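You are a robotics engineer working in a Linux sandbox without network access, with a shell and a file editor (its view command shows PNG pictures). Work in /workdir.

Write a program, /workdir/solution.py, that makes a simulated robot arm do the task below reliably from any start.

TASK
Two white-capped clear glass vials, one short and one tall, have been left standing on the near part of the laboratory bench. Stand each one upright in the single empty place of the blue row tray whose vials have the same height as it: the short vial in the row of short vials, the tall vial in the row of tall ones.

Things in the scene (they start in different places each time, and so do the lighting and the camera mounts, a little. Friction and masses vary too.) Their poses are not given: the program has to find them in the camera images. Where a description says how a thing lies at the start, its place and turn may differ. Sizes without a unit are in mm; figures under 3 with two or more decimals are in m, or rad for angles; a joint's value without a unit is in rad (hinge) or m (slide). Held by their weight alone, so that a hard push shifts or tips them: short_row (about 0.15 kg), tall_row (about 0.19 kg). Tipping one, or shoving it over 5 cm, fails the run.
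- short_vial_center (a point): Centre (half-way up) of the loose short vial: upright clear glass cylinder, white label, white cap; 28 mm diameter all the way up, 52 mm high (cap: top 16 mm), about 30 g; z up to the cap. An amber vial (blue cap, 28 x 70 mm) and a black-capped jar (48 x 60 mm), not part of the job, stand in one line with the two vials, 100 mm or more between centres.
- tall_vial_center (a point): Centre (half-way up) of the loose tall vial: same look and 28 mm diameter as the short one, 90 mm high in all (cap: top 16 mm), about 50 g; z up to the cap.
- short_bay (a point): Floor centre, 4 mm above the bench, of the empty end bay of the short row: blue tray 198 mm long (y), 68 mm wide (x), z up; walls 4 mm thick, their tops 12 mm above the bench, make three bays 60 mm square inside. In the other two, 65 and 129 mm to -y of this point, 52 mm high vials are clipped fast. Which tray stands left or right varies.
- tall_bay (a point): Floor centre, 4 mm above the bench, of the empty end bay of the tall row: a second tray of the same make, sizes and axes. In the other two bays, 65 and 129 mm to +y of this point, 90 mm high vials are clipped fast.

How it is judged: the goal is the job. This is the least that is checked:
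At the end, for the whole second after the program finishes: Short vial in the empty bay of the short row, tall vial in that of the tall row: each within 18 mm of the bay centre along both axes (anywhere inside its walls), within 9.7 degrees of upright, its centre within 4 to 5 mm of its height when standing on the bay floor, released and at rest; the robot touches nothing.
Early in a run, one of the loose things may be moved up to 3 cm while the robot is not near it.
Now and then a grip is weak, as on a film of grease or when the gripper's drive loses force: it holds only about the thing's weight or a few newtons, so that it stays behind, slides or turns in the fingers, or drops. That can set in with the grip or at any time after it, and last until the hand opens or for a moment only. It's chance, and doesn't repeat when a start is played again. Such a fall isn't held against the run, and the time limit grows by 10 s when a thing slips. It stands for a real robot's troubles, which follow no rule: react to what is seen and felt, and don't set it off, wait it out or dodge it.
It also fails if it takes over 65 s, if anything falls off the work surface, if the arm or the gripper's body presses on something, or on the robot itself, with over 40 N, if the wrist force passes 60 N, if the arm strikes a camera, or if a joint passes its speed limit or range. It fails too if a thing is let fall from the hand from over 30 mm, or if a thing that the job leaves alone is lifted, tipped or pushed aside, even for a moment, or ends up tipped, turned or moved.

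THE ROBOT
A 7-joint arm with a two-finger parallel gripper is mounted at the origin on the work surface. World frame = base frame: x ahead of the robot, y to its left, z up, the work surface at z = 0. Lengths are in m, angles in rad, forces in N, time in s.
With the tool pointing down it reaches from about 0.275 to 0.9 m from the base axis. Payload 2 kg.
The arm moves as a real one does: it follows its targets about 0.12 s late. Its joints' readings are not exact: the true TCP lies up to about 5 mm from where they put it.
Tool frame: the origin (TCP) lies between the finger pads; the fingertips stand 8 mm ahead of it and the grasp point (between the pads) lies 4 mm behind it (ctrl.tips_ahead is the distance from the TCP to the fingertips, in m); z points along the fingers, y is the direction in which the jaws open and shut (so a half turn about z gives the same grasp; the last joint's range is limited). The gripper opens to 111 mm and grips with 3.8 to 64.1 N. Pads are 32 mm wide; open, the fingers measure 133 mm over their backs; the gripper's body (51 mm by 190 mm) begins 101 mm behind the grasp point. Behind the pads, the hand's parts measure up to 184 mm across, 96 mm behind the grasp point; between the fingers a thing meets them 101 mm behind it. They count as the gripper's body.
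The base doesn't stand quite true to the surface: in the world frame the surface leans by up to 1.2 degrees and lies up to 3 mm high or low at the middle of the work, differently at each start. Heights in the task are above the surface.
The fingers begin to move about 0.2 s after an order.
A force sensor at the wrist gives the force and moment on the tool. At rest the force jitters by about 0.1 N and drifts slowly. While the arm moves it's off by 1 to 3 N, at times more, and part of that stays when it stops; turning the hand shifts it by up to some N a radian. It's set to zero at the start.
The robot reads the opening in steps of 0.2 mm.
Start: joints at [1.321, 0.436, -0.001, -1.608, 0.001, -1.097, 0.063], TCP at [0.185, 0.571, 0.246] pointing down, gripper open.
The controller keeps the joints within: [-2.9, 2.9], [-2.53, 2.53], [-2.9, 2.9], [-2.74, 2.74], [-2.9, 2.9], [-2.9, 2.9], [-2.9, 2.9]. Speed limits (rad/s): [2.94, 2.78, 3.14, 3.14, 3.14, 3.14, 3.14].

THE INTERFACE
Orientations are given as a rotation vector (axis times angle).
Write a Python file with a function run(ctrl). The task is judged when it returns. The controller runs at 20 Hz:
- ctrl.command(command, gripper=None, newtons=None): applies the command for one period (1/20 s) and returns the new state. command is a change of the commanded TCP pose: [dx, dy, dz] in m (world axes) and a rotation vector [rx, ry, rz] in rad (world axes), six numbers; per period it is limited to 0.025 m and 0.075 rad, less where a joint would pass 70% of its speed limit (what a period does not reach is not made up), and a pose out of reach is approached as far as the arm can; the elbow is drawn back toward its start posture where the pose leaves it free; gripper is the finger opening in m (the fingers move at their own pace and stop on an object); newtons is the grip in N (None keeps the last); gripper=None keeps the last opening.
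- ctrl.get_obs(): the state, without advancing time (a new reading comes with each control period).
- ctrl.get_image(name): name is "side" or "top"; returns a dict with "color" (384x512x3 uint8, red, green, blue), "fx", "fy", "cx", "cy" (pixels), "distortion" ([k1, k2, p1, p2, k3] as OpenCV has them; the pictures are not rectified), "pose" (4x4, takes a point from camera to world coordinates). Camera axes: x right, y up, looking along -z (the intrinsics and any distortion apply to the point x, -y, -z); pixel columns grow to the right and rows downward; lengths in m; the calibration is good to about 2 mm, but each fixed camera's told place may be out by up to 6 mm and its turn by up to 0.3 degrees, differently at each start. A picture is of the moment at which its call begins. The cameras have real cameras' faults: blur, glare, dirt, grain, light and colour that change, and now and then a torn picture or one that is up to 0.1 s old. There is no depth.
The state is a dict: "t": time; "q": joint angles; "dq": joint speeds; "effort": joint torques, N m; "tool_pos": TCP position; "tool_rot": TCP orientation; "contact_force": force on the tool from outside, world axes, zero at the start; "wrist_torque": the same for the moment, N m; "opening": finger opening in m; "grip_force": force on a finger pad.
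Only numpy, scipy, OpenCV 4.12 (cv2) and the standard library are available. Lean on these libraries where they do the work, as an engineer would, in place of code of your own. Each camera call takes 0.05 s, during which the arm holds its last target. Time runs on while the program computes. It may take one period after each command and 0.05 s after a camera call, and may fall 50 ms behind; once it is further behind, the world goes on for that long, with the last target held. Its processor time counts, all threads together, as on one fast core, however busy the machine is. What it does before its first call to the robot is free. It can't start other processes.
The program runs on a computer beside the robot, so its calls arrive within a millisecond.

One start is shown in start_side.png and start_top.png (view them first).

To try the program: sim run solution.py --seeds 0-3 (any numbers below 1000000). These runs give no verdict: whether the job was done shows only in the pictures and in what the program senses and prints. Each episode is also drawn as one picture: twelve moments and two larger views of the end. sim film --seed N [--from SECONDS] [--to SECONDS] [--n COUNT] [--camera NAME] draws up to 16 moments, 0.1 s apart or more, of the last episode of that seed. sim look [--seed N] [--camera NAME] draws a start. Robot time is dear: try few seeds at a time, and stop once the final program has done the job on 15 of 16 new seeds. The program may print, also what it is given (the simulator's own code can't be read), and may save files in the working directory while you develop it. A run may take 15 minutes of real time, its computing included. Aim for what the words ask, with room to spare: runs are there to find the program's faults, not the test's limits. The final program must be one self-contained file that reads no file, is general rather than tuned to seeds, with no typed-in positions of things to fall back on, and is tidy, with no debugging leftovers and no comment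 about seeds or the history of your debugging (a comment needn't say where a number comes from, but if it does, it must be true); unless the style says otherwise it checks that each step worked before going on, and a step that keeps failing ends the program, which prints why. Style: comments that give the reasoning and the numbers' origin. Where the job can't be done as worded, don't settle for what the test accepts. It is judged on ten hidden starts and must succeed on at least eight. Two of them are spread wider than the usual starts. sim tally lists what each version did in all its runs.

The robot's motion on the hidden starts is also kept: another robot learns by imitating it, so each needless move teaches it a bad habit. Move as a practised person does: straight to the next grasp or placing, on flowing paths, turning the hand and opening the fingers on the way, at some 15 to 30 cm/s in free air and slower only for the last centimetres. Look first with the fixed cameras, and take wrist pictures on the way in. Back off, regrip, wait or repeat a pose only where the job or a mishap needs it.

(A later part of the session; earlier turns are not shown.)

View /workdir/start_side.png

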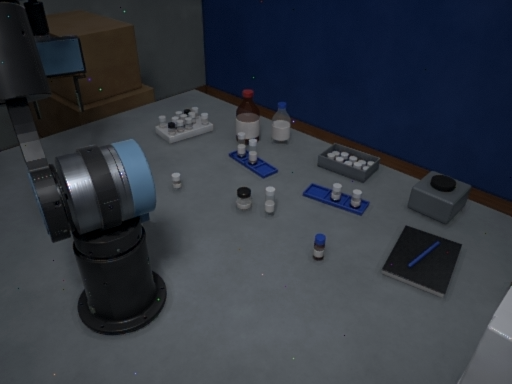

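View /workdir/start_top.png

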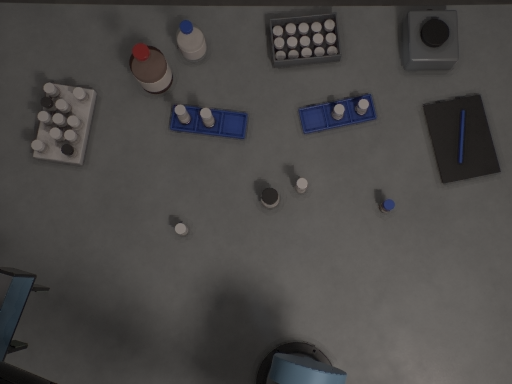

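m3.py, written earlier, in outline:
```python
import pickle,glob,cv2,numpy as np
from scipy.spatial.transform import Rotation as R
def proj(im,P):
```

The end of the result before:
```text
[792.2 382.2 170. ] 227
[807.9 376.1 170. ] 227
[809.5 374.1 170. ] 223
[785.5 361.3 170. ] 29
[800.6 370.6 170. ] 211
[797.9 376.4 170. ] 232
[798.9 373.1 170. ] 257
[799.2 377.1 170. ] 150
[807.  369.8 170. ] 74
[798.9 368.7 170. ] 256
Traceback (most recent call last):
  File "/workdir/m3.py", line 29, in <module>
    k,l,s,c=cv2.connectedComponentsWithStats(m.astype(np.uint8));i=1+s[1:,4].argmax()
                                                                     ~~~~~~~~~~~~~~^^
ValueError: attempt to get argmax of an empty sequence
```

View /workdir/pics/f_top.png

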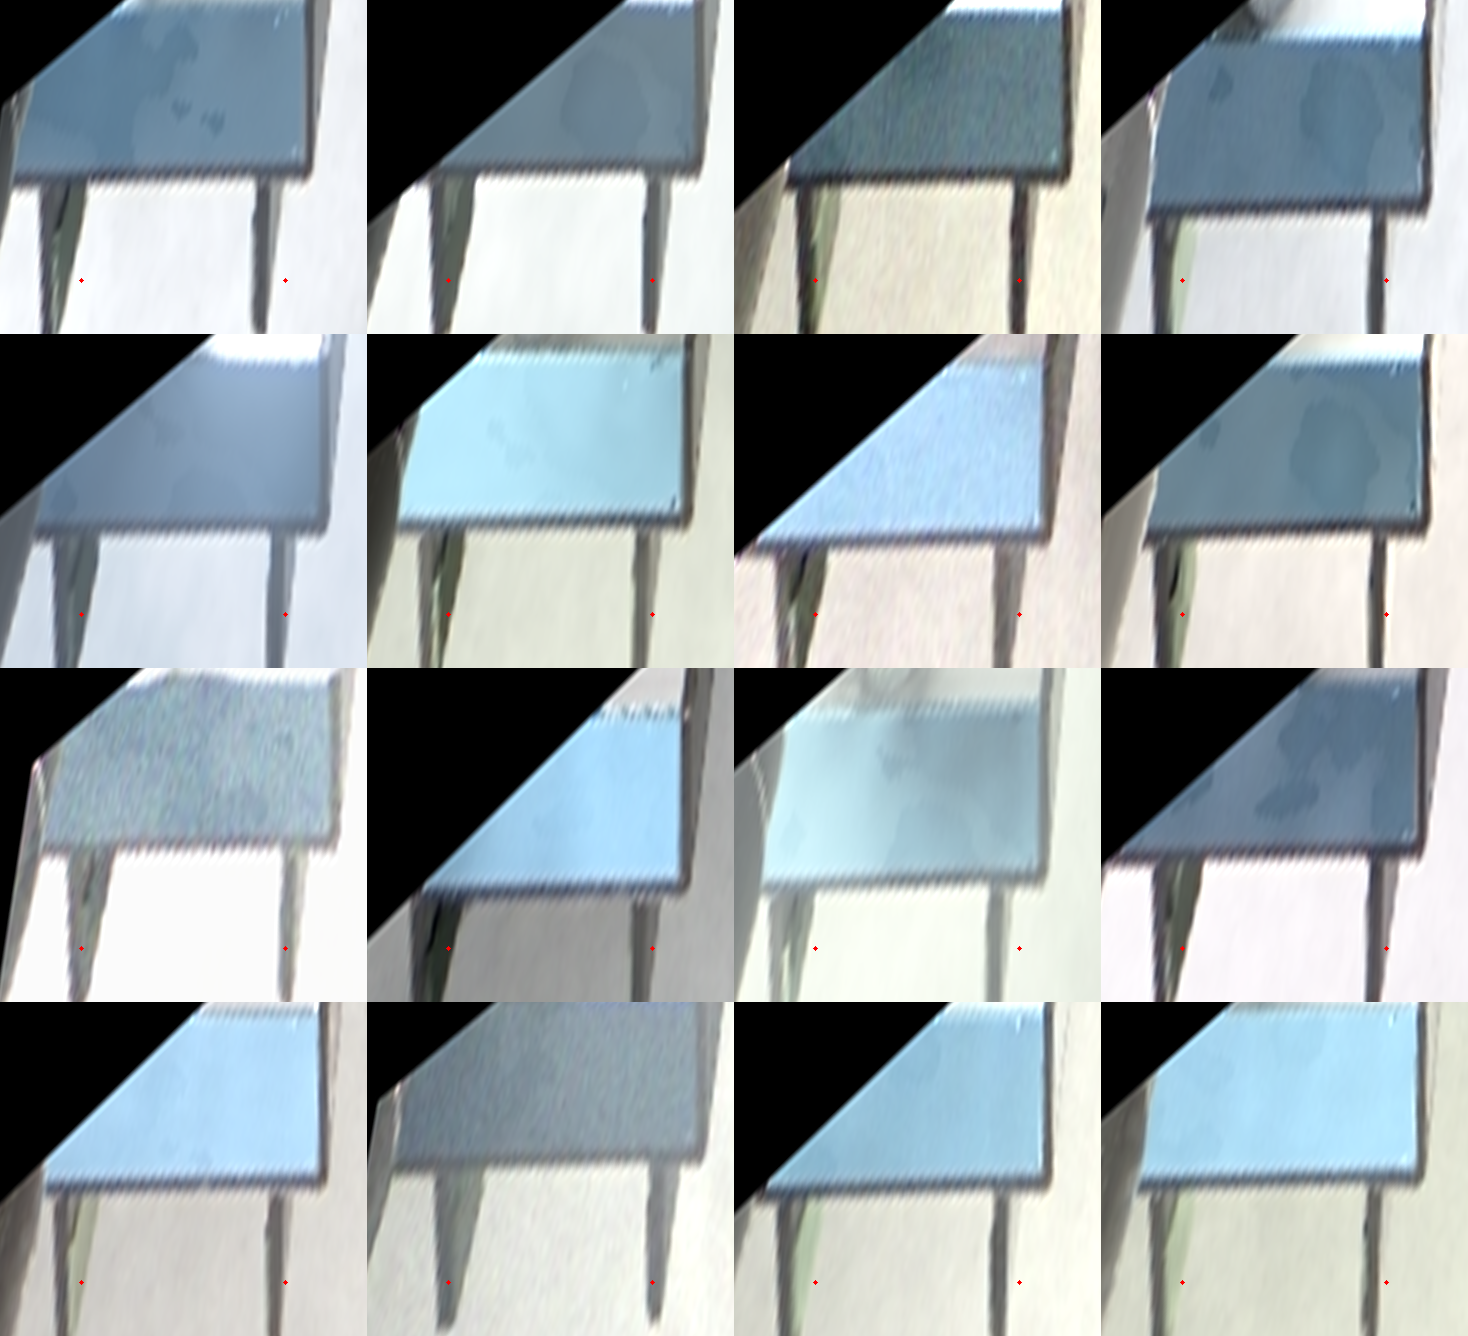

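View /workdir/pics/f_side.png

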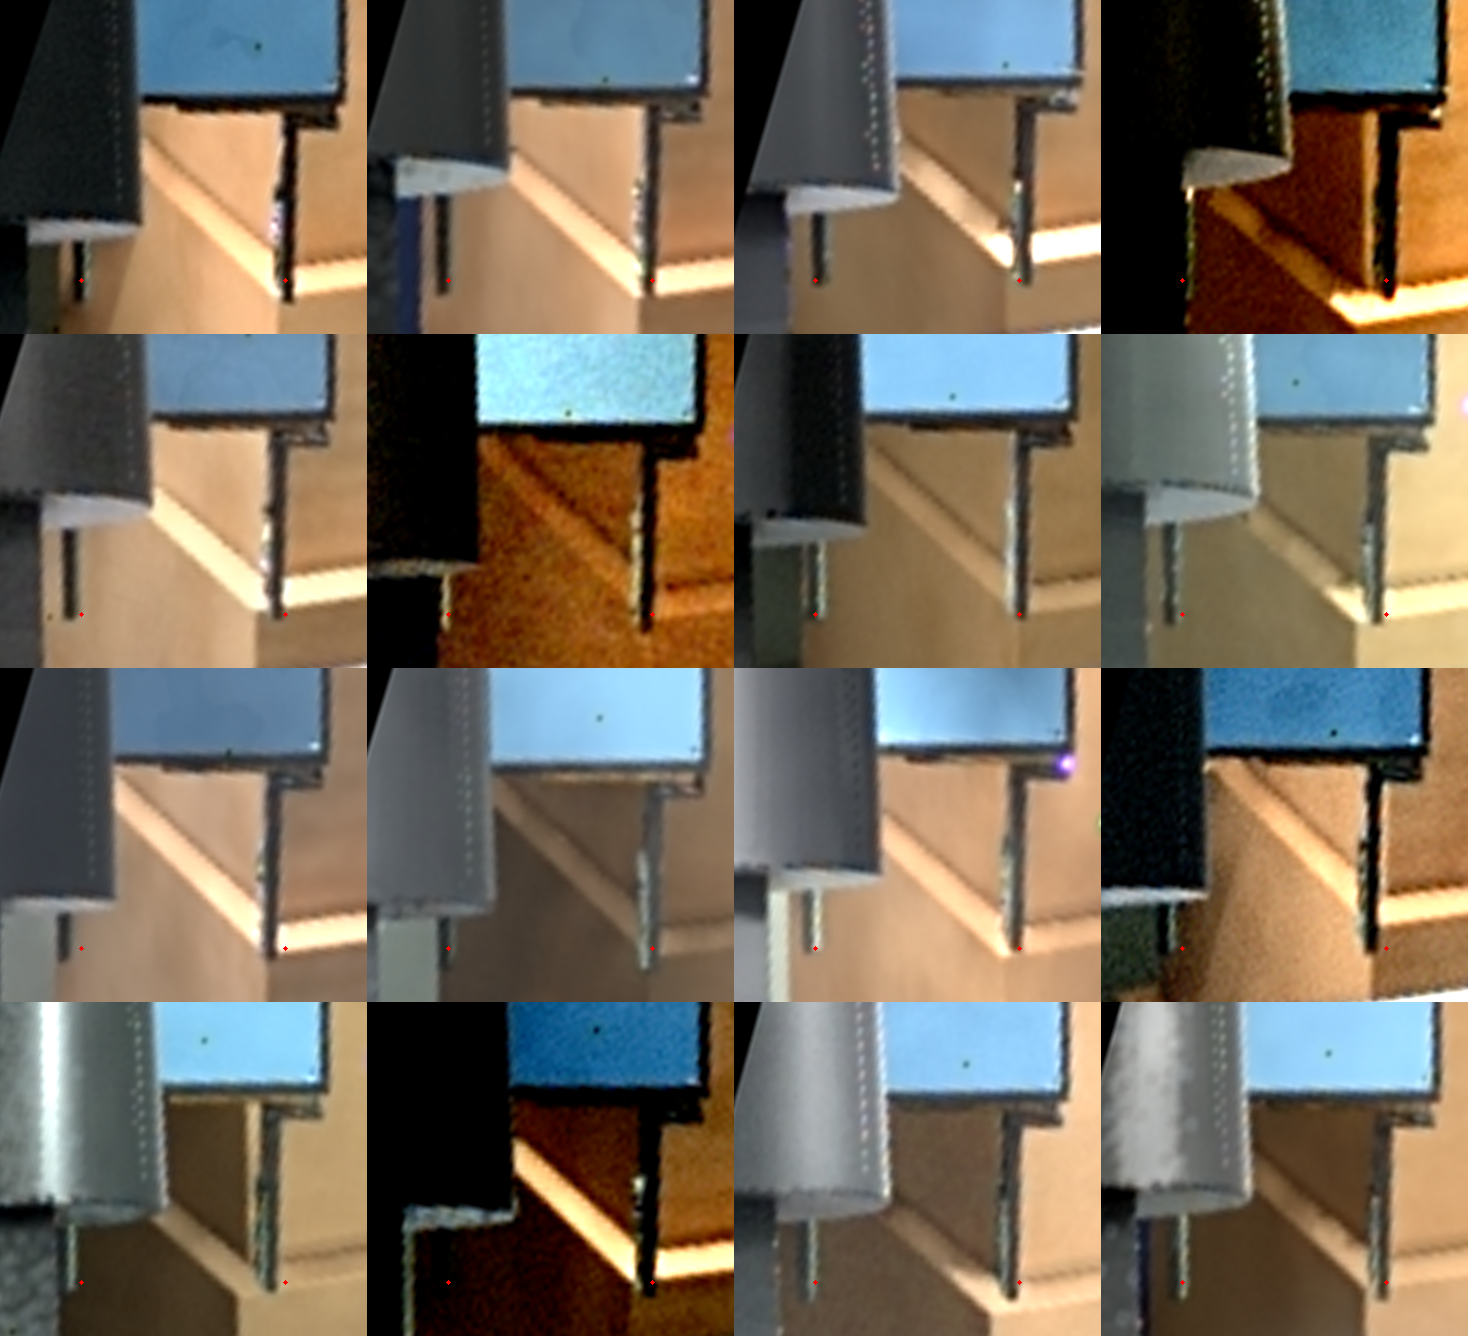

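```bash
cd /workdir; cat > m4.py <<'E'
from m3 import *
ts=[]
for i in (9,8,14,15):
    d=D[i]
    a=np.mean([x['color'] for x in d['top']],0)[255:384,0:90,::-1]
    b=np.mean([x['color'] for x in d['side']],0)[0:129,0:100,::-1]
    t=np.hstack([a/np.percentile(a,99),b/np.percentile(b,99)])
    ts.append(cv2.resize(np.clip(t*255,0,255).astype(np.uint8),None,fx=4,fy=4,interpolation=cv2.INTER_CUBIC))
cv2.imwrite('pics/z.png',np.vstack([np.hstack(ts[:2]),np.hstack(ts[2:])]))
d=D[9];b=np.mean([x['color'] for x in d['side']],0)[160:320,190:380,::-1]
cv2.imwrite('pics/z2.png',cv2.resize(b.astype(np.uint8),None,fx=7,fy=7,interpolation=cv2.INTER_CUBIC))
for uv in [(100,105),(85,180),(270,80),(340,75),(152,92),(192,65),(420,115),(437,190),(400,80)]: print(uv,back(D[0]['top'][0],uv,0.0).round(3))
E
python3 m4.py
```

View /workdir/pics/z.png

View /workdir/pics/z2.png

```text
(100, 105) [0.752 0.533 0.   ]
(85, 180) [0.545 0.567 0.   ]
(270, 80) [0.815 0.068 0.   ]
(340, 75) [ 0.825 -0.125  0.   ]
(152, 92) [0.786 0.393 0.   ]
(192, 65) [0.862 0.283 0.   ]
(420, 115) [ 0.706 -0.338  0.   ]
(437, 190) [ 0.498 -0.371  0.   ]
(400, 80) [ 0.806 -0.289  0.   ]
```

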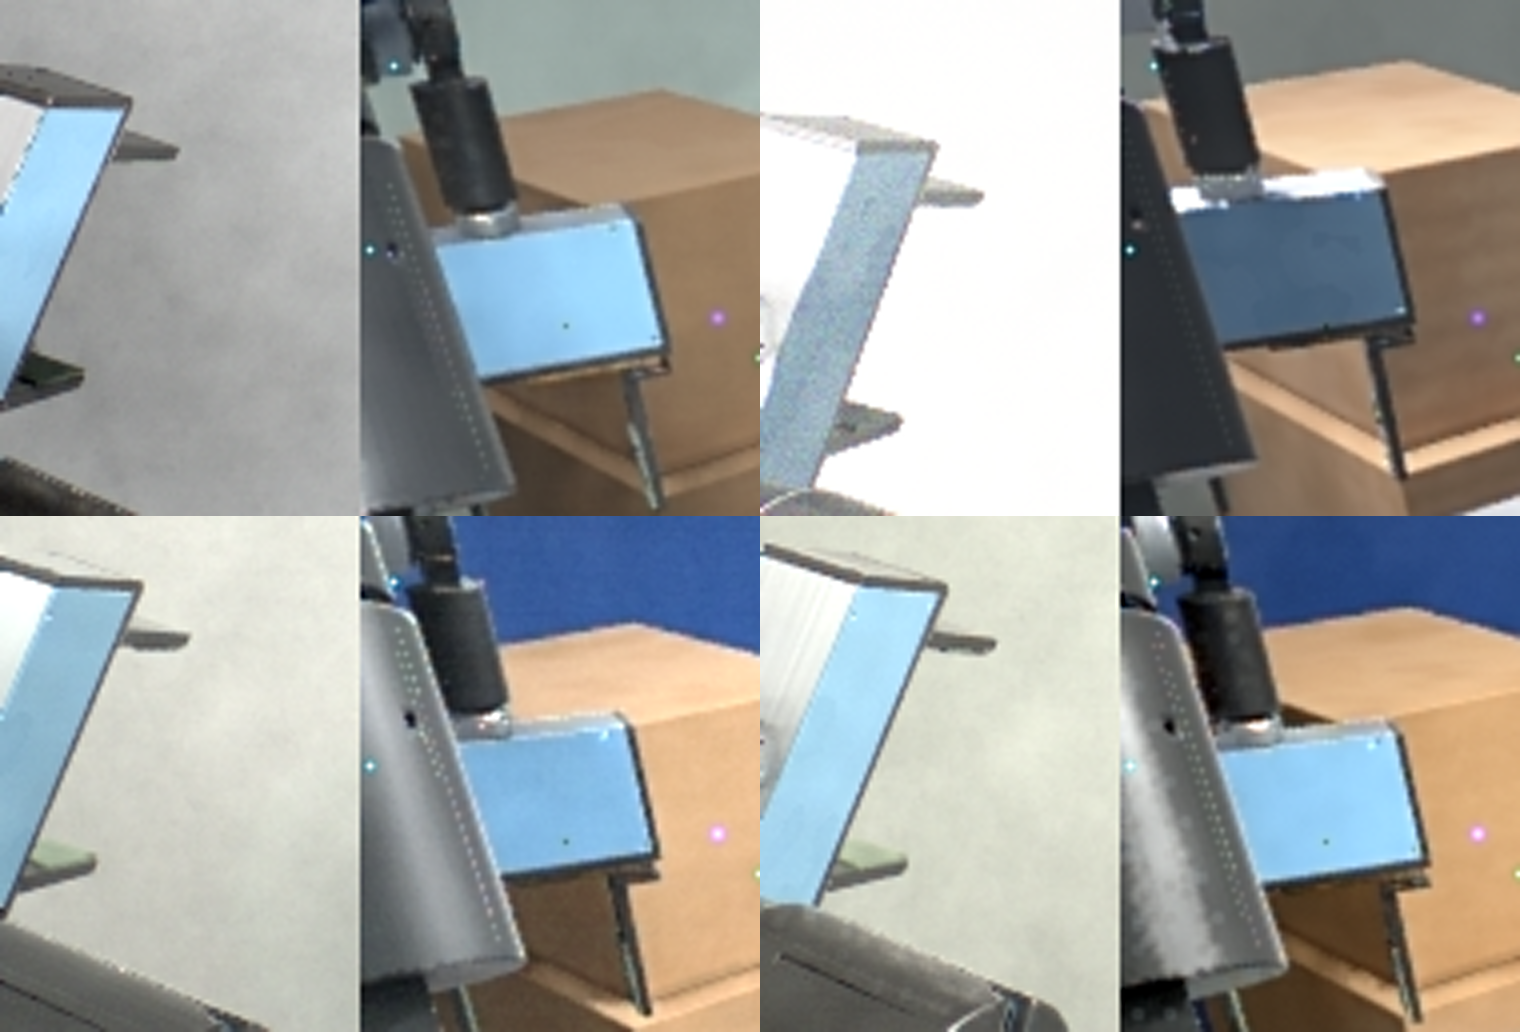

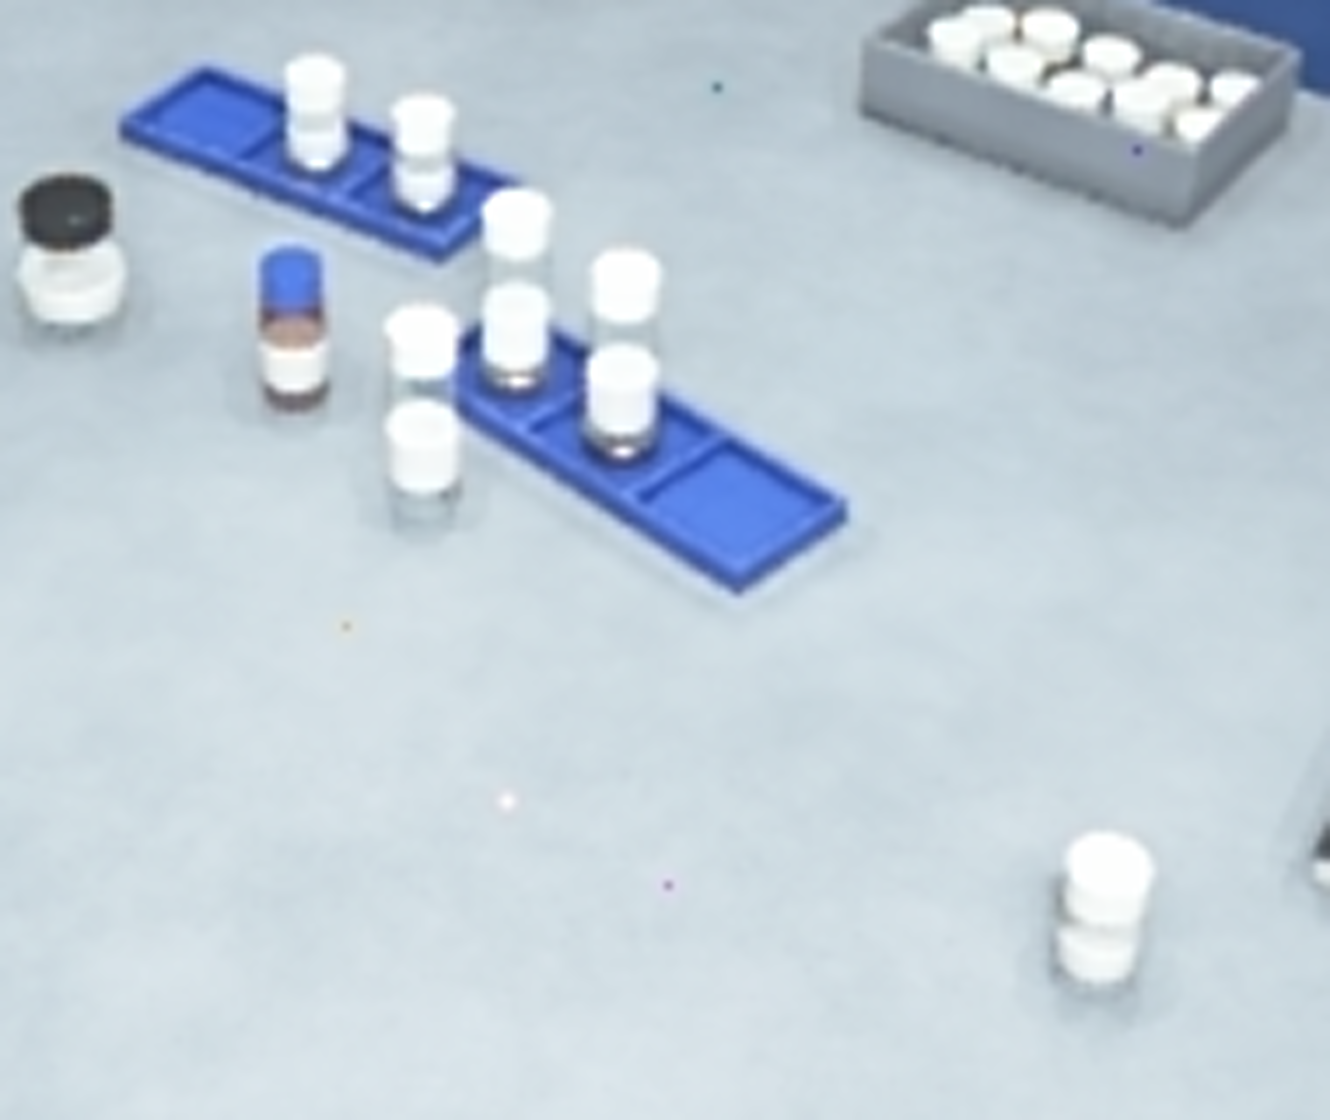

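```bash
cd /workdir; cat > probe2.py <<'E'
import numpy as np, pickle
from scipy.spatial.transform import Rotation as R
def run(ctrl):
    o=ctrl.get_obs(); p=o['tool_pos'].copy(); r=R.from_rotvec(o['tool_rot'])
    log=[];pics=[]
    def down(j,tilt=0): # j: jaw azimuth
        j=np.radians(j);y=np.array([np.cos(j),np.sin(j),0]);z=np.array([0,0,-1.])
        return R.from_rotvec(y*np.radians(tilt))*R.from_matrix(np.c_[np.cross(y,z),y,z])
    def go(P,Q,T,g=None,hold=10,pic=True,inter=False):
        nonlocal p,r
        p0,r0=p.copy(),r;w=(Q*r0.inv()).as_rotvec();n=int(T*20)
        for i in range(n+hold):
            s=min(1,(i+1)/n);s=s*s*(3-2*s)
            pn=p0+s*(np.array(P)-p0);rn=R.from_rotvec(w*s)*r0
            o=ctrl.command(np.r_[pn-p,(rn*r.inv()).as_rotvec()],gripper=g,newtons=15);p,r=pn,rn
            log.append((p.copy(),r.as_rotvec(),g,o))
        if pic: pics.append((ctrl.get_obs(),ctrl.get_image('top'),ctrl.get_image('side')))
    go([.45,.15,.17],down(-25),2.2,.07)
    go([.45,-.25,.17],down(-25),2.0,.0,hold=20)
    go([.12,-.36,.36],down(-45),2.2,.111)
    go([.12,-.36,.36],down(15),1.3)
    go([.12,-.36,.36],down(45),1.0)
    go([.45,-.1,.22],down(90,-45),2.5)
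    go([.45,-.1,.22],down(90,45),2.5)
    go([.6,.1,.25],down(20,45),2.5)
    go([.6,.1,.25],down(0,-45),2.5)
    pickle.dump((log,pics),open('/workdir/data/kin.pkl','wb'))
E
sim run probe2.py --seeds 14; cat > m5.py <<'E'
import pickle,numpy as np,cv2
from scipy.spatial.transform import Rotation as R
np.set_printoptions(precision=3,suppress=True,linewidth=200)
log,pics=pickle.load(open('data/kin.pkl','rb'))
for i,(p,r,g,o) in enumerate(log):
    if i<60 and i%2==0 or 54<i<114 and i%2==0 or i%10==0: print(round(o['t'],2),(p*1000).round(1),((o['tool_pos']-p)*1000).round(1),round(np.degrees((R.from_rotvec(r)*R.from_rotvec(o['tool_rot']).inv()).magnitude()),2),g,round(o['opening'],4),round(o['grip_force'],1),o['contact_force'].round(1),o['q'].round(2))
cv2.imwrite('pics/z.png',np.vstack([np.hstack([x[1]['color'] for x in pics[:3]]),np.hstack([x[2]['color'] for x in pics[:3]]),np.hstack([x[2]['color'] for x in pics[4:7]])])[:,:,::-1])
E
python3 m5.py
```

View /workdir/pics/z.png

```text
seed 14: ran (25.9 s)
  peaks (forces smoothed over 0.04 s; joint_speed as a share of its limit): {'wrist_N': 2.3, 'joint_speed': 0.73}
seed 14 drawn, picture: /workdir/pics/film_17_14.png
1 run
0.05 [185.4 569.6 245.6] [-0.4  0.6  0.1] 0.01 0.07 0.1112 0.0 [ 0.  -0.   0.1] [ 1.32  0.44 -0.   -1.61  0.   -1.1   0.06]
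0.15 [188.5 564.7 244.8] [-3.5  5.3  0.8] 0.16 0.07 0.1112 0.0 [-0.4  0.4 -0. ] [ 1.32  0.44 -0.   -1.61  0.   -1.1   0.06]
0.25 [194.5 555.2 243. ] [-7.4 10.9  1.1] 0.38 0.07 0.1049 0.0 [-0.5  0.6 -0.4] [ 1.32  0.43 -0.   -1.62  0.   -1.09  0.05]
0.35 [203.  541.7 240.6] [-9.9 14.9  2. ] 0.42 0.07 0.0802 0.0 [0.5 0.  0.2] [ 1.31  0.42 -0.01 -1.64  0.   -1.08  0.04]
0.45 [213.7 524.7 237.5] [-11.6  18.3   3.4] 0.4 0.07 0.0712 0.0 [-0.3  0.9  0.6] [ 1.29  0.41 -0.02 -1.66  0.01 -1.07  0.02]
0.55 [226.4 504.6 233.9] [-13.2  21.5   4.6] 0.41 0.07 0.0702 0.0 [ 0.5  0.9 -0.7] [ 1.28  0.4  -0.03 -1.7   0.01 -1.05 -0.  ]
0.65 [240.7 481.9 229.8] [-15.   24.4   5.4] 0.45 0.07 0.07 0.0 [-1.1  1.   0.4] [ 1.25  0.38 -0.04 -1.73  0.02 -1.03 -0.04]
0.75 [256.4 457.  225.3] [-16.5  26.8   5.9] 0.49 0.07 0.07 0.0 [-0.7  1.  -0.1] [ 1.23  0.36 -0.06 -1.77  0.02 -1.01 -0.07]
0.85 [273.1 430.5 220.6] [-17.8  28.7   6.4] 0.52 0.07 0.07 0.0 [-0.4  0.3  0.1] [ 1.19  0.35 -0.07 -1.81  0.03 -0.99 -0.12]
0.95 [290.6 402.9 215.6] [-18.6  30.    6.7] 0.55 0.07 0.07 0.0 [0.  1.1 0.1] [ 1.16  0.33 -0.09 -1.85  0.04 -0.97 -0.17]
1.05 [308.5 374.5 210.5] [-19.2  30.8   7. ] 0.56 0.07 0.07 0.0 [ 0.1 -0.  -0.1] [ 1.11  0.32 -0.11 -1.88  0.04 -0.94 -0.22]
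1.15 [326.5 345.8 205.3] [-19.4  31.1   7.1] 0.55 0.07 0.07 0.0 [-0.7 -0.4 -0.4] [ 1.07  0.31 -0.13 -1.91  0.05 -0.92 -0.28]
1.25 [344.4 317.4 200.2] [-19.3  30.9   7.1] 0.54 0.07 0.07 0.0 [-0.7  0.9 -0.6] [ 1.02  0.3  -0.14 -1.93  0.05 -0.9  -0.35]
1.35 [361.9 289.7 195.2] [-18.9  30.1   7. ] 0.5 0.07 0.07 0.0 [-0.7  0.3 -0.4] [ 0.96  0.3  -0.16 -1.95  0.06 -0.89 -0.41]
1.45 [378.6 263.2 190.4] [-18.1  28.9   7.4] 0.48 0.07 0.07 0.0 [ 0.6 -0.5  0.6] [ 0.9   0.3  -0.17 -1.97  0.07 -0.87 -0.48]
1.55 [394.3 238.4 185.9] [-16.9  27.1   7.5] 0.45 0.07 0.07 0.0 [-0.   0.4 -1. ] [ 0.85  0.31 -0.18 -1.98  0.07 -0.86 -0.54]
1.65 [408.6 215.7 181.8] [-15.4  24.6   7.1] 0.39 0.07 0.07 0.0 [ 1.2  0.2 -1.1] [ 0.79  0.31 -0.19 -1.98  0.08 -0.85 -0.61]
1.75 [421.3 195.6 178.2] [-13.7  21.5   6.4] 0.3 0.07 0.07 0.0 [ 0.3  0.2 -0.6] [ 0.73  0.32 -0.2  -1.98  0.09 -0.84 -0.66]
1.85 [432.  178.5 175.1] [-12.5  17.4   5.2] 0.16 0.07 0.07 0.0 [-0.1 -0.7 -0.5] [ 0.68  0.33 -0.2  -1.98  0.09 -0.83 -0.71]
1.95 [440.5 165.  172.7] [-10.2  13.3   4.3] 0.1 0.07 0.07 0.0 [-0.6 -0.1 -0.5] [ 0.64  0.34 -0.2  -1.98  0.09 -0.83 -0.76]
2.05 [446.5 155.6 171. ] [-7.4  8.6  3.5] 0.16 0.07 0.07 0.0 [-0.   0.6  0.4] [ 0.6   0.35 -0.2  -1.97  0.1  -0.82 -0.79]
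2.15 [449.6 150.6 170.1] [-4.1  3.   2.6] 0.31 0.07 0.07 0.0 [ 0.2 -0.3 -0.3] [ 0.58  0.36 -0.2  -1.97  0.1  -0.82 -0.81]
2.25 [450. 150. 170.] [-0.9 -0.8  1.5] 0.32 0.07 0.07 0.0 [-0.2 -0.5  0.1] [ 0.56  0.36 -0.2  -1.97  0.1  -0.82 -0.82]
2.35 [450. 150. 170.] [-0.3 -0.2  0.9] 0.22 0.07 0.07 0.0 [-0.5  0.1  0.1] [ 0.56  0.36 -0.2  -1.97  0.1  -0.82 -0.83]
2.45 [450. 150. 170.] [-0.3  1.3  0.6] 0.14 0.07 0.07 0.0 [-0.5  0.7 -0.4] [ 0.56  0.36 -0.19 -1.97  0.1  -0.82 -0.82]
2.55 [450. 150. 170.] [-0.1  1.8  0.5] 0.17 0.07 0.07 0.0 [-0.   0.1 -0.3] [ 0.55  0.36 -0.19 -1.97  0.09 -0.82 -0.82]
2.65 [450. 150. 170.] [0.3 1.6 0.6] 0.15 0.07 0.07 0.0 [-0.2  0.  -0.1] [ 0.55  0.36 -0.19 -1.97  0.09 -0.82 -0.82]
2.85 [450.  149.3 170. ] [0.3 1.5 0.8] 0.11 0.0 0.07 0.0 [-0.2  0.2 -0.1] [ 0.55  0.36 -0.18 -1.97  0.09 -0.82 -0.82]
2.95 [450.  143.6 170. ] [0.3 6.2 0.7] 0.11 0.0 0.07 0.0 [-0.6  0.8 -0.1] [ 0.54  0.36 -0.18 -1.97  0.09 -0.82 -0.82]
3.05 [450.  132.8 170. ] [ 0.  12.4  0.5] 0.18 0.0 0.0637 0.0 [-0.7  0.8 -0.9] [ 0.53  0.36 -0.18 -1.97  0.09 -0.82 -0.83]
3.15 [450.  117.5 170. ] [-0.1 17.8  0.4] 0.24 0.0 0.0386 0.0 [ 0.4  1.5 -0.2] [ 0.51  0.35 -0.18 -1.98  0.09 -0.81 -0.85]
3.25 [450.   98.4 170. ] [ 0.  21.9  0.6] 0.23 0.0 0.0105 0.0 [ 0.   1.2 -0.7] [ 0.49  0.35 -0.18 -1.99  0.09 -0.81 -0.88]
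3.35 [450.   75.9 170. ] [ 0.2 24.9  0.8] 0.2 0.0 0.0012 0.0 [-0.   0.2 -0. ] [ 0.45  0.34 -0.19 -2.    0.09 -0.81 -0.92]
3.45 [450.   50.7 170. ] [ 0.3 27.7  0.9] 0.21 0.0 0.0004 0.0 [0.1 0.5 0.3] [ 0.41  0.34 -0.19 -2.01  0.09 -0.8  -0.97]
3.55 [450.   23.4 170. ] [ 0.3 30.1  1. ] 0.2 0.0 0.0004 0.0 [ 0.4  0.5 -0.5] [ 0.36  0.33 -0.2  -2.02  0.09 -0.8  -1.02]
3.65 [450.   -5.3 170. ] [ 0.4 31.7  1.1] 0.18 0.0 0.0004 0.0 [-0.9  1.2 -1.4] [ 0.31  0.33 -0.2  -2.02  0.09 -0.8  -1.09]
3.75 [450. -35. 170.] [ 0.3 32.7  1.2] 0.16 0.0 0.0004 0.0 [1.2 0.4 0.3] [ 0.25  0.33 -0.21 -2.02  0.09 -0.8  -1.15]
3.85 [450. -65. 170.] [-0.1 32.9  1.5] 0.19 0.0 0.0004 0.0 [ 0.7  0.4 -1.1] [ 0.19  0.33 -0.21 -2.02  0.1  -0.8  -1.22]
3.95 [450.  -94.7 170. ] [ 0.  32.5  1.7] 0.22 0.0 0.0004 0.0 [ 0.4  0.4 -0.2] [ 0.12  0.34 -0.22 -2.01  0.1  -0.8  -1.29]
4.05 [ 450.  -123.4  170. ] [-0.1 31.5  1.7] 0.2 0.0 0.0004 0.0 [ 1.  -0.2 -0. ] [ 0.06  0.34 -0.22 -2.    0.1  -0.81 -1.36]
4.15 [ 450.  -150.7  170. ] [-0.2 29.7  1.6] 0.18 0.0 0.0004 0.0 [-1.  -0.1 -0. ] [-0.01  0.36 -0.22 -1.98  0.11 -0.81 -1.42]
4.25 [ 450.  -175.9  170. ] [-0.7 26.6  1.7] 0.22 0.0 0.0004 0.0 [-0.8  0.3 -0.1] [-0.07  0.37 -0.22 -1.96  0.11 -0.82 -1.48]
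4.35 [ 450.  -198.4  170. ] [-1.2 23.1  1.7] 0.27 0.0 0.0004 0.0 [ 0.5  0.8 -1.1] [-0.12  0.38 -0.22 -1.94  0.11 -0.83 -1.53]
4.45 [ 450.  -217.5  170. ] [-1.3 19.4  1.6] 0.28 0.0 0.0004 0.0 [ 0.4  0.6 -0.4] [-0.17  0.39 -0.21 -1.92  0.11 -0.83 -1.57]
4.55 [ 450.  -232.8  170. ] [-1.5 15.2  1.5] 0.31 0.0 0.0004 0.0 [ 0.3  0.2 -0.3] [-0.21  0.4  -0.21 -1.91  0.11 -0.84 -1.61]
4.65 [ 450.  -243.6  170. ] [-1.6 10.4  1.3] 0.37 0.0 0.0004 0.0 [ 0.2 -0.1 -0.5] [-0.25  0.41 -0.2  -1.89  0.11 -0.85 -1.64]
4.75 [ 450.  -249.3  170. ] [-1.5  5.2  1.2] 0.36 0.0 0.0004 0.0 [ 0.1 -0.3  0.2] [-0.27  0.42 -0.2  -1.88  0.11 -0.85 -1.65]
4.85 [ 450. -250.  170.] [-0.9  0.5  0.9] 0.27 0.0 0.0004 0.0 [ 0.1 -0.4 -0.1] [-0.29  0.42 -0.19 -1.87  0.11 -0.85 -1.66]
4.95 [ 450. -250.  170.] [-0.4  0.1  0.6] 0.12 0.0 0.0004 0.0 [-0.1  0.2 -0.4] [-0.29  0.42 -0.19 -1.87  0.1  -0.86 -1.66]
5.05 [ 450. -250.  170.] [0.5 1.1 0.4] 0.14 0.0 0.0004 0.0 [ 0.   0.3 -0.2] [-0.29  0.42 -0.18 -1.87  0.1  -0.86 -1.66]
5.15 [ 450. -250.  170.] [1.1 1.4 0.5] 0.18 0.0 0.0004 0.0 [ 0.1  0.4 -0. ] [-0.29  0.42 -0.18 -1.87  0.1  -0.86 -1.66]
5.25 [ 450. -250.  170.] [0.8 1.2 0.6] 0.15 0.0 0.0004 0.0 [ 0.2  0.4 -0.1] [-0.3   0.42 -0.18 -1.87  0.1  -0.86 -1.66]
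5.35 [ 450. -250.  170.] [0.4 0.9 0.7] 0.11 0.0 0.0004 0.0 [ 0.1  0.1 -0.3] [-0.3   0.42 -0.17 -1.87  0.09 -0.86 -1.66]
5.45 [ 450. -250.  170.] [0.1 0.7 0.8] 0.1 0.0 0.0004 0.0 [-0.1 -0.1 -0.2] [-0.31  0.42 -0.17 -1.87  0.09 -0.86 -1.65]
5.55 [ 450. -250.  170.] [0.  0.6 0.7] 0.1 0.0 0.0004 0.0 [ 0.2 -0.  -0.4] [-0.31  0.42 -0.16 -1.87  0.09 -0.86 -1.65]
5.65 [ 450. -250.  170.] [0.1 0.5 0.7] 0.09 0.0 0.0004 0.0 [ 0.1  0.1 -0.7] [-0.31  0.42 -0.16 -1.88  0.09 -0.85 -1.65]
5.75 [ 450. -250.  170.] [0.1 0.5 0.7] 0.09 0.0 0.0004 0.0 [ 0.   0.1 -0.4] [-0.31  0.42 -0.16 -1.88  0.09 -0.85 -1.65]
6.25 [ 427.6 -257.5  182.9] [12.   5.3 -6.5] 0.81 0.111 0.0318 0.0 [ 1.   0.9 -0.8] [-0.33  0.4  -0.15 -1.89  0.08 -0.86 -1.65]
6.75 [ 340.3 -286.6  233.2] [ 22.3   7.7 -11.7] 1.34 0.111 0.111 0.0 [ 0.3  1.3 -0.5] [-0.4   0.27 -0.21 -1.95  0.07 -0.93 -1.68]
7.25 [ 229.7 -323.4  296.8] [ 22.7   9.  -12.8] 1.39 0.111 0.111 0.0 [ 0.5  0.  -0.6] [-0.53  0.12 -0.29 -1.96  0.04 -1.07 -1.77]
7.75 [ 142.4 -352.5  347.1] [14.2  5.7 -7.6] 0.82 0.111 0.111 0.0 [-0.4  0.6  0. ] [-0.68  0.03 -0.37 -1.9   0.01 -1.21 -1.87]
8.25 [ 120. -360.  360.] [-0.2  0.3  0.6] 0.11 0.111 0.111 0.0 [ 0.   0.3 -0.4] [-0.77  0.01 -0.37 -1.87  0.01 -1.26 -1.93]
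8.85 [ 120. -360.  360.] [0.1 0.4 0.7] 1.77 None 0.111 0.0 [-0.3  0.3 -0.1] [-0.81  0.01 -0.33 -1.87  0.   -1.26 -1.93]
9.35 [ 120. -360.  360.] [0.3 0.5 0.7] 7.41 None 0.111 0.0 [-0.1  0.6 -0.8] [-0.84  0.   -0.29 -1.88  0.   -1.26 -2.32]
9.85 [ 120. -360.  360.] [0.3 0.5 0.8] 4.38 None 0.111 0.0 [ 0.4 -0.2 -0.8] [-0.86 -0.   -0.28 -1.88 -0.   -1.26 -2.86]
10.35 [ 120. -360.  360.] [8.4 9.9 2. ] 1.71 None 0.111 0.0 [-0.2 -0.2 -0.5] [-0.7  -0.   -0.38 -1.88 -0.02 -1.26 -2.89]
10.95 [ 120. -360.  360.] [12.3 19.1  3.6] 6.92 None 0.111 0.0 [0.2 0.2 0.1] [-0.49  0.   -0.54 -1.87 -0.03 -1.26 -2.89]
11.45 [ 120. -360.  360.] [21.4 41.4  9.4] 10.96 None 0.111 0.0 [-0.1  0.   0.2] [ 0.43 -0.04 -1.21 -1.87 -0.1  -1.26 -2.89]
11.95 [ 120. -360.  360.] [17.5 40.8  8.7] 8.49 None 0.111 0.0 [ 0.1  0.3 -0.1] [ 0.47 -0.11 -1.18 -1.88 -0.16 -1.28 -2.89]
12.55 [ 137.6 -346.1  352.5] [10.4 35.  12.2] 7.85 None 0.111 0.0 [ 0.5 -0.3 -0.9] [ 0.41 -0.15 -1.08 -1.91 -0.18 -1.26 -2.89]
13.05 [ 208.5 -290.3  322.5] [-0.3 26.9 16.6] 8.64 None 0.111 0.0 [-0.8  0.3 -1. ] [ 0.33 -0.3  -0.78 -2.08 -0.26 -1.1  -2.77]
13.55 [ 304.8 -214.4  281.6] [-3.  24.7 18.7] 9.03 None 0.111 0.0 [ 0.7 -0.1 -0.5] [ 0.3  -0.32 -0.56 -2.3  -0.29 -0.71 -2.7 ]
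14.05 [ 394.7 -143.6  243.5] [ 1.3 29.5 17. ] 8.23 None 0.111 0.0 [ 0.8  0.8 -0.3] [ 0.18 -0.17 -0.33 -2.51 -0.39 -0.15 -2.64]
14.55 [ 446.6 -102.7  221.5] [ 6.5 32.  14.3] 8.26 None 0.111 0.0 [-0.2 -0.2 -0.7] [-0.59 -0.13  0.54 -2.7  -0.11  0.23 -2.89]
15.05 [ 450. -100.  220.] [14.5 39.1 13.4] 8.93 None 0.111 0.0 [-0.  -0.2  0.2] [-0.74 -0.13  0.76 -2.74 -0.04  0.3  -2.89]
15.65 [ 450. -100.  220.] [ 9.4 36.9  8.7] 7.57 None 0.111 0.0 [ 0.   0.4 -0.4] [-0.73 -0.14  0.73 -2.72 -0.12  0.22 -2.86]
16.15 [ 450. -100.  220.] [10.3 40.7  9.6] 12.94 None 0.111 0.0 [-0.8 -0.5 -0.4] [-0.01 -0.01 -0.01 -2.43 -0.18 -0.17 -2.87]
16.65 [ 450. -100.  220.] [12.5 38.5 12.9] 16.37 None 0.111 0.0 [ 0.6  0.7 -0.2] [-0.32  0.1   0.33 -2.14 -0.12 -0.78 -2.89]
17.15 [ 450. -100.  220.] [13.2 41.9 11.7] 14.09 None 0.111 0.0 [0.4 0.  0.4] [-0.31  0.36  0.4  -1.81 -0.16 -1.32 -2.87]
17.65 [ 450. -100.  220.] [13.5 42.1 11. ] 11.54 None 0.111 0.0 [ 0.2  0.1 -0.6] [-0.29  0.56  0.43 -1.61 -0.19 -1.64 -2.84]
18.15 [ 450. -100.  220.] [15.2 42.7 13. ] 11.34 None 0.111 0.0 [ 0.2  0.  -0.4] [-0.29  0.59  0.44 -1.58 -0.19 -1.69 -2.81]
18.75 [458.  -89.3 221.6] [12.2 38.1 13.1] 11.02 None 0.111 0.0 [0.1 0.1 0.2] [-0.29  0.6   0.44 -1.56 -0.17 -1.7  -2.78]
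19.25 [490.2 -46.4 228. ] [ 7.5 31.7 11.1] 10.62 None 0.111 0.0 [ 0.4 -0.7 -0.3] [-0.27  0.64  0.4  -1.45 -0.04 -1.73 -2.61]
19.75 [534.   12.  236.8] [ 5.7 29.9 10.8] 10.59 None 0.111 0.0 [ 0.2  0.2 -0.4] [-0.23  0.67  0.33 -1.35  0.16 -1.71 -2.34]
20.25 [574.9  66.5 245. ] [ 7.9 32.1 10.2] 10.62 None 0.111 0.0 [ 0.3 -0.6  0. ] [-0.2   0.66  0.28 -1.32  0.35 -1.6  -2.07]
20.75 [598.4  97.9 249.7] [12.8 38.9 11.7] 11.02 None 0.111 0.0 [-0.1 -0.1 -0.4] [-0.18  0.63  0.26 -1.35  0.45 -1.48 -1.89]
21.25 [600. 100. 250.] [15.7 43.4 12.9] 11.51 None 0.111 0.0 [-0.   0.1  0. ] [-0.19  0.62  0.26 -1.36  0.46 -1.46 -1.86]
21.85 [600. 100. 250.] [16.  41.8 12.3] 9.79 None 0.111 0.0 [ 0.4 -0.  -0.4] [-0.17  0.61  0.27 -1.37  0.43 -1.44 -1.82]
22.35 [600. 100. 250.] [15.7 42.8 14. ] 8.01 None 0.111 0.0 [ 0.  -0.2  0.5] [ 0.    0.54  0.18 -1.39  0.23 -1.35 -1.6 ]
22.85 [600. 100. 250.] [15.1 44.  15.9] 7.41 None 0.111 0.0 [-0.1 -0.3 -0.4] [ 0.31  0.54  0.05 -1.4  -0.12 -1.34 -1.21]
23.35 [600. 100. 250.] [15.  45.2 14.7] 7.84 None 0.111 0.0 [-0.1 -0.1  0.3] [ 0.58  0.68 -0.08 -1.35 -0.42 -1.46 -0.87]
23.85 [600. 100. 250.] [15.4 43.9 12.9] 9.94 None 0.111 0.0 [-0.   0.3  0.2] [ 0.7   0.82 -0.16 -1.29 -0.55 -1.6  -0.71]
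24.35 [600. 100. 250.] [16.  41.9 14.3] 11.63 None 0.111 0.0 [-0.2 -0.1 -0.1] [ 0.72  0.85 -0.19 -1.28 -0.57 -1.62 -0.69]
```

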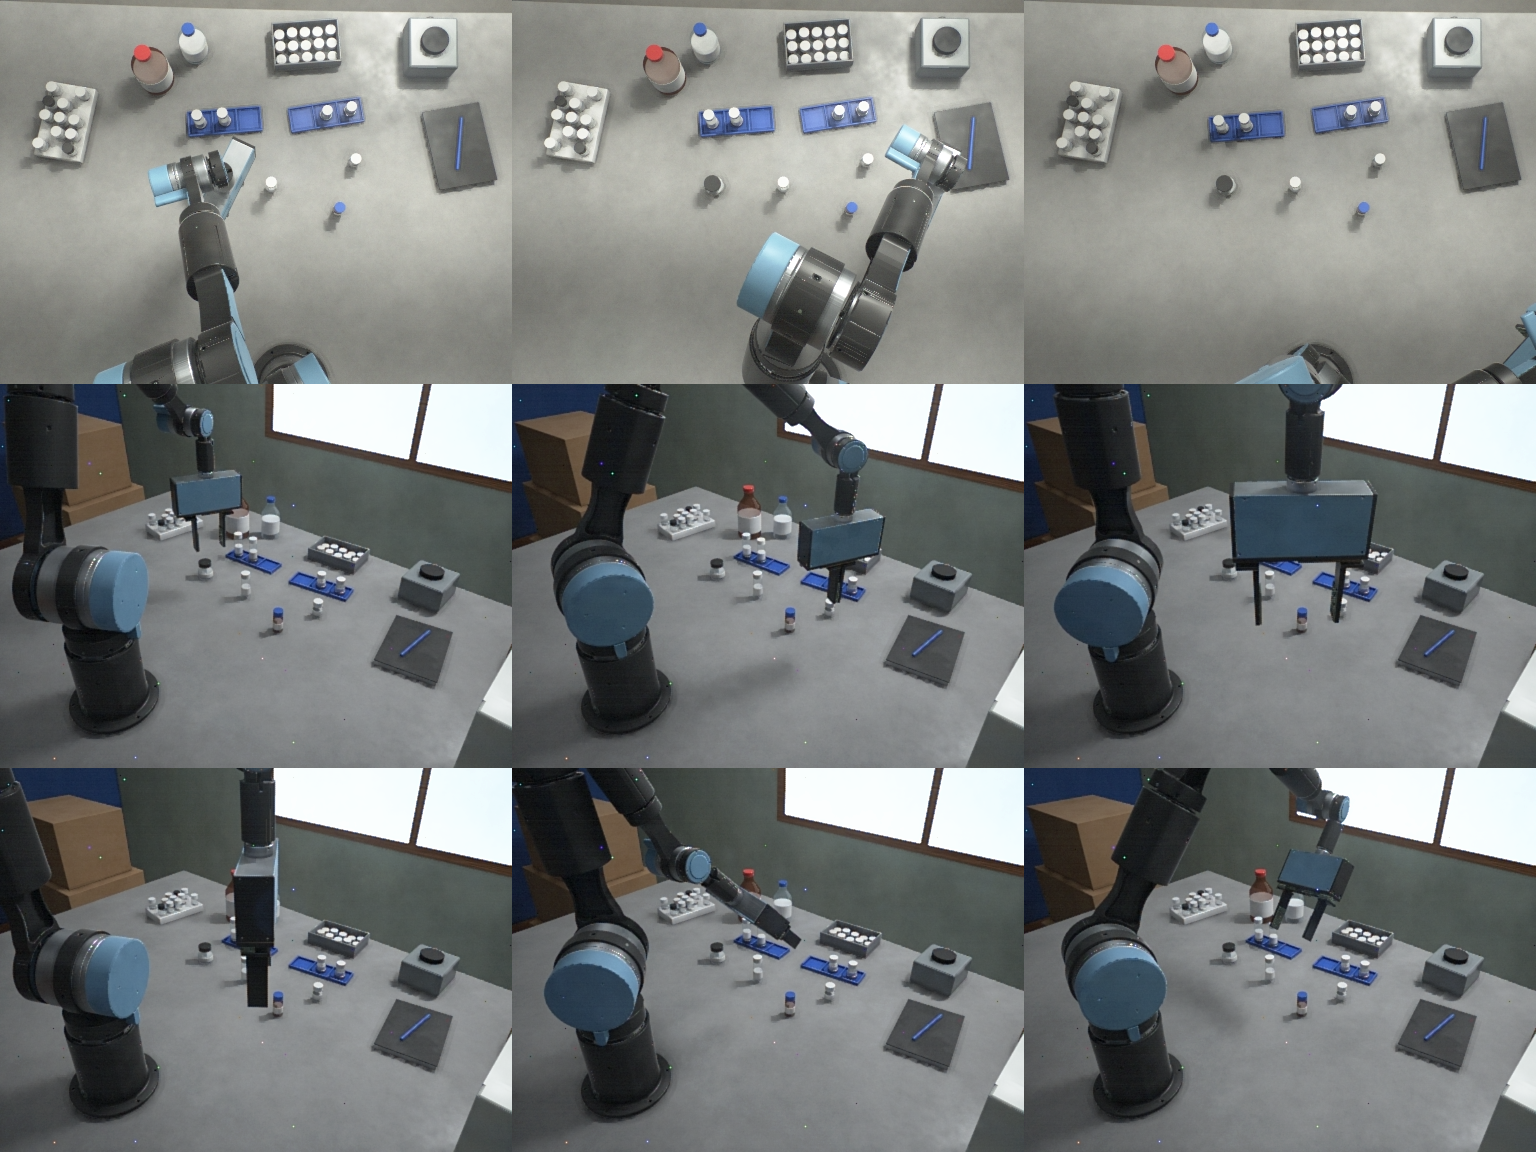

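```bash
cd /workdir; cat > m6.py <<'E'
import pickle,numpy as np,cv2
from scipy.spatial.transform import Rotation as R
from scipy.optimize import least_squares
from m3 import proj,D
np.set_printoptions(precision=4,suppress=True,linewidth=200)
log,pics=pickle.load(open('data/kin.pkl','rb'))
Q=np.array([l[3]['q'] for l in log]);P=np.array([l[3]['tool_pos'] for l in log]);RR=R.from_rotvec([l[3]['tool_rot'] for l in log])
import itertools
best=[]
for sg in itertools.product((1,-1),repeat=7):
    r=R.identity(len(Q))
    for i in range(7): r=r*R.from_rotvec(np.outer(Q[:,i]*sg[i],[0,0,1] if i%2==0 else [0,1,0]))
    e=r.inv()*RR; best.append(((e*e.mean().inv()).magnitude().mean(),sg,e.mean().as_rotvec()))
best.sort(key=lambda b:b[0]);print(best[:2]);sg=best[0][1]
r=R.identity(len(Q));A=[np.tile(np.eye(3),(len(Q),1,1))]
for i in range(7):
    r=r*R.from_rotvec(np.outer(Q[:,i]*sg[i],[0,0,1] if i%2==0 else [0,1,0]));A.append(r.as_matrix())
A=np.concatenate(A,2).reshape(-1,24);x=np.linalg.solve(A.T@A+1e-5*np.eye(24),A.T@P.ravel());print(x.reshape(8,3),np.abs(A@x-P.ravel()).max())
# blue face, rectified in the plane x=-25.5 mm
for n,ims in(('side',[(d['obs'],d['side'][0]) for d in D]+[(pics[2][0],pics[2][2])]),('top',[(d['obs'],d['top'][0]) for d in D])):
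  out=[]
  for o,im in ims:
    Rm=R.from_rotvec(o['tool_rot']).as_matrix()
    ys=np.arange(-.13,.13,.0005);zs=np.arange(-.26,-.05,.0005)
    Y,Z=np.meshgrid(ys,zs)
    uv=proj(im,o['tool_pos']+Y[...,None]*Rm[:,1]+Z[...,None]*Rm[:,2]-.0255*Rm[:,0]).astype(np.float32)
    a=im['color'].astype(np.float32);b=cv2.remap(a[...,2]-a[...,0],uv[...,0],uv[...,1],cv2.INTER_LINEAR)
    py=b[(zs>-.16)&(zs<-.14)].mean(0);pz=b[:,(ys>.04)&(ys<.06)].mean(1)
    gy=np.gradient(cv2.GaussianBlur(py[None],(0,0),2)[0]);gz=np.gradient(cv2.GaussianBlur(pz[None],(0,0),2)[0])
    out.append([ys[np.argmax(gy*(ys<-.06))],ys[np.argmin(gy*(ys>.06)*(ys<.11))],zs[np.argmax(gz*(zs<-.17))],zs[np.argmin(gz*(zs>-.15))]])
  out=np.array(out)*1000;print(n,out.round(1),np.median(out[:16],0),out[:16].mean(0))
E
python3 m6.py
```

```text
[(np.float64(3.881382923542256e-16), (1, 1, 1, -1, 1, -1, 1), array([-0.    ,  0.    ,  3.1416])), (np.float64(0.3226620014283653), (1, 1, 1, -1, -1, -1, 1), array([-0.0673,  0.0211,  3.115 ]))]
[[-0.      0.      0.1538]
 [ 0.      0.045   0.1538]
 [-0.      0.045   0.2641]
 [ 0.     -0.039   0.2641]
 [-0.     -0.039   0.2111]
 [ 0.     -0.025   0.2111]
 [ 0.     -0.025   0.1736]
 [-0.     -0.      0.1736]] 1.9216618696304977e-07
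side [[ -86.    92.  -215.5 -108. ]
 [ -81.5   90.  -217.  -111.5]
 [ -75.5   93.5 -211.  -118.5]
 [ -61.5   93.  -209.5 -112. ]
 [ -99.5   85.5 -209.5 -119.5]
 [ -96.5   90.5 -217.5 -104. ]
 [-103.5   90.  -213.  -120.5]
 [-126.    85.5 -218.5 -117. ]
 [ -94.    83.  -221.  -116.5]
 [ -98.5   90.5 -204.5 -111. ]
 [ -94.5   88.5 -224.5 -120. ]
 [ -68.5   81.  -224.  -119. ]
 [-118.    80.5 -210.5 -117. ]
 [-130.    86.5 -220.  -117.5]
 [ -98.5   85.5 -215.  -112. ]
 [-101.5   88.5 -214.5 -111.5]
 [ -91.    86.5 -204.5 -116.5]] [ -97.5    88.5  -215.25 -116.75] [ -95.8437   87.75   -215.3437 -114.7187]
top [[ -80.    79.5 -226.  -130.5]
 [-130.    93.  -220.5 -127.5]
 [ -60.5   93.  -222.5 -124. ]
 [ -63.    87.5 -206.  -107.5]
 [ -63.    88.5 -207.5 -115. ]
 [ -70.    86.5 -215.  -119. ]
 [-130.    83.5 -207.  -108.5]
 [ -60.5   89.  -207.  -109.5]
 [ -62.5   96.5 -220.5 -130. ]
 [-130.    86.5 -203.5 -104. ]
 [ -70.5   79.  -205.  -107. ]
 [ -60.5   87.5 -217.5 -122.5]
 [ -60.5   87.5 -220.5 -125.5]
 [ -72.   102.  -232.5 -137.5]
 [ -60.5   83.  -221.5 -124. ]
 [ -67.5   85.5 -219.5 -122.5]] [ -65.25   87.5  -218.5  -122.5 ] [ -77.5625   88.     -215.75   -119.6562]
```

```bash
cd /workdir; cat > m7.py <<'E'
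import pickle,numpy as np,cv2
from scipy.spatial.transform import Rotation as R
from m3 import proj,D
log,pics=pickle.load(open('data/kin.pkl','rb'))
o,_,im=pics[2];Rm=R.from_rotvec(o['tool_rot']).as_matrix()
ys=np.arange(-.11,.11,.00033333);zs=np.arange(-.24,.04,.00033333);Y,Z=np.meshgrid(ys,zs);ts=[]
for x in(-.0255,-.016):
    uv=proj(im,o['tool_pos']+Y[...,None]*Rm[:,1]+Z[...,None]*Rm[:,2]+x*Rm[:,0]).astype(np.float32)
    t=np.clip(cv2.remap(im['color'],uv[...,0],uv[...,1],cv2.INTER_CUBIC)[:,:,::-1]*2.,0,255).astype(np.uint8)
    for z in range(-240,40,10): cv2.line(t,(0,(z+240)*3),(12,(z+240)*3),(0,0,255));cv2.putText(t,str(z),(14,(z+240)*3+4),0,.35,(0,255,255));cv2.line(t,(300,(z+240)*3),(330,(z+240)*3),(0,0,255))
    ts.append(t)
cv2.imwrite('pics/z.png',np.hstack(ts))
E
python3 m7.py
```

View /workdir/pics/z.png

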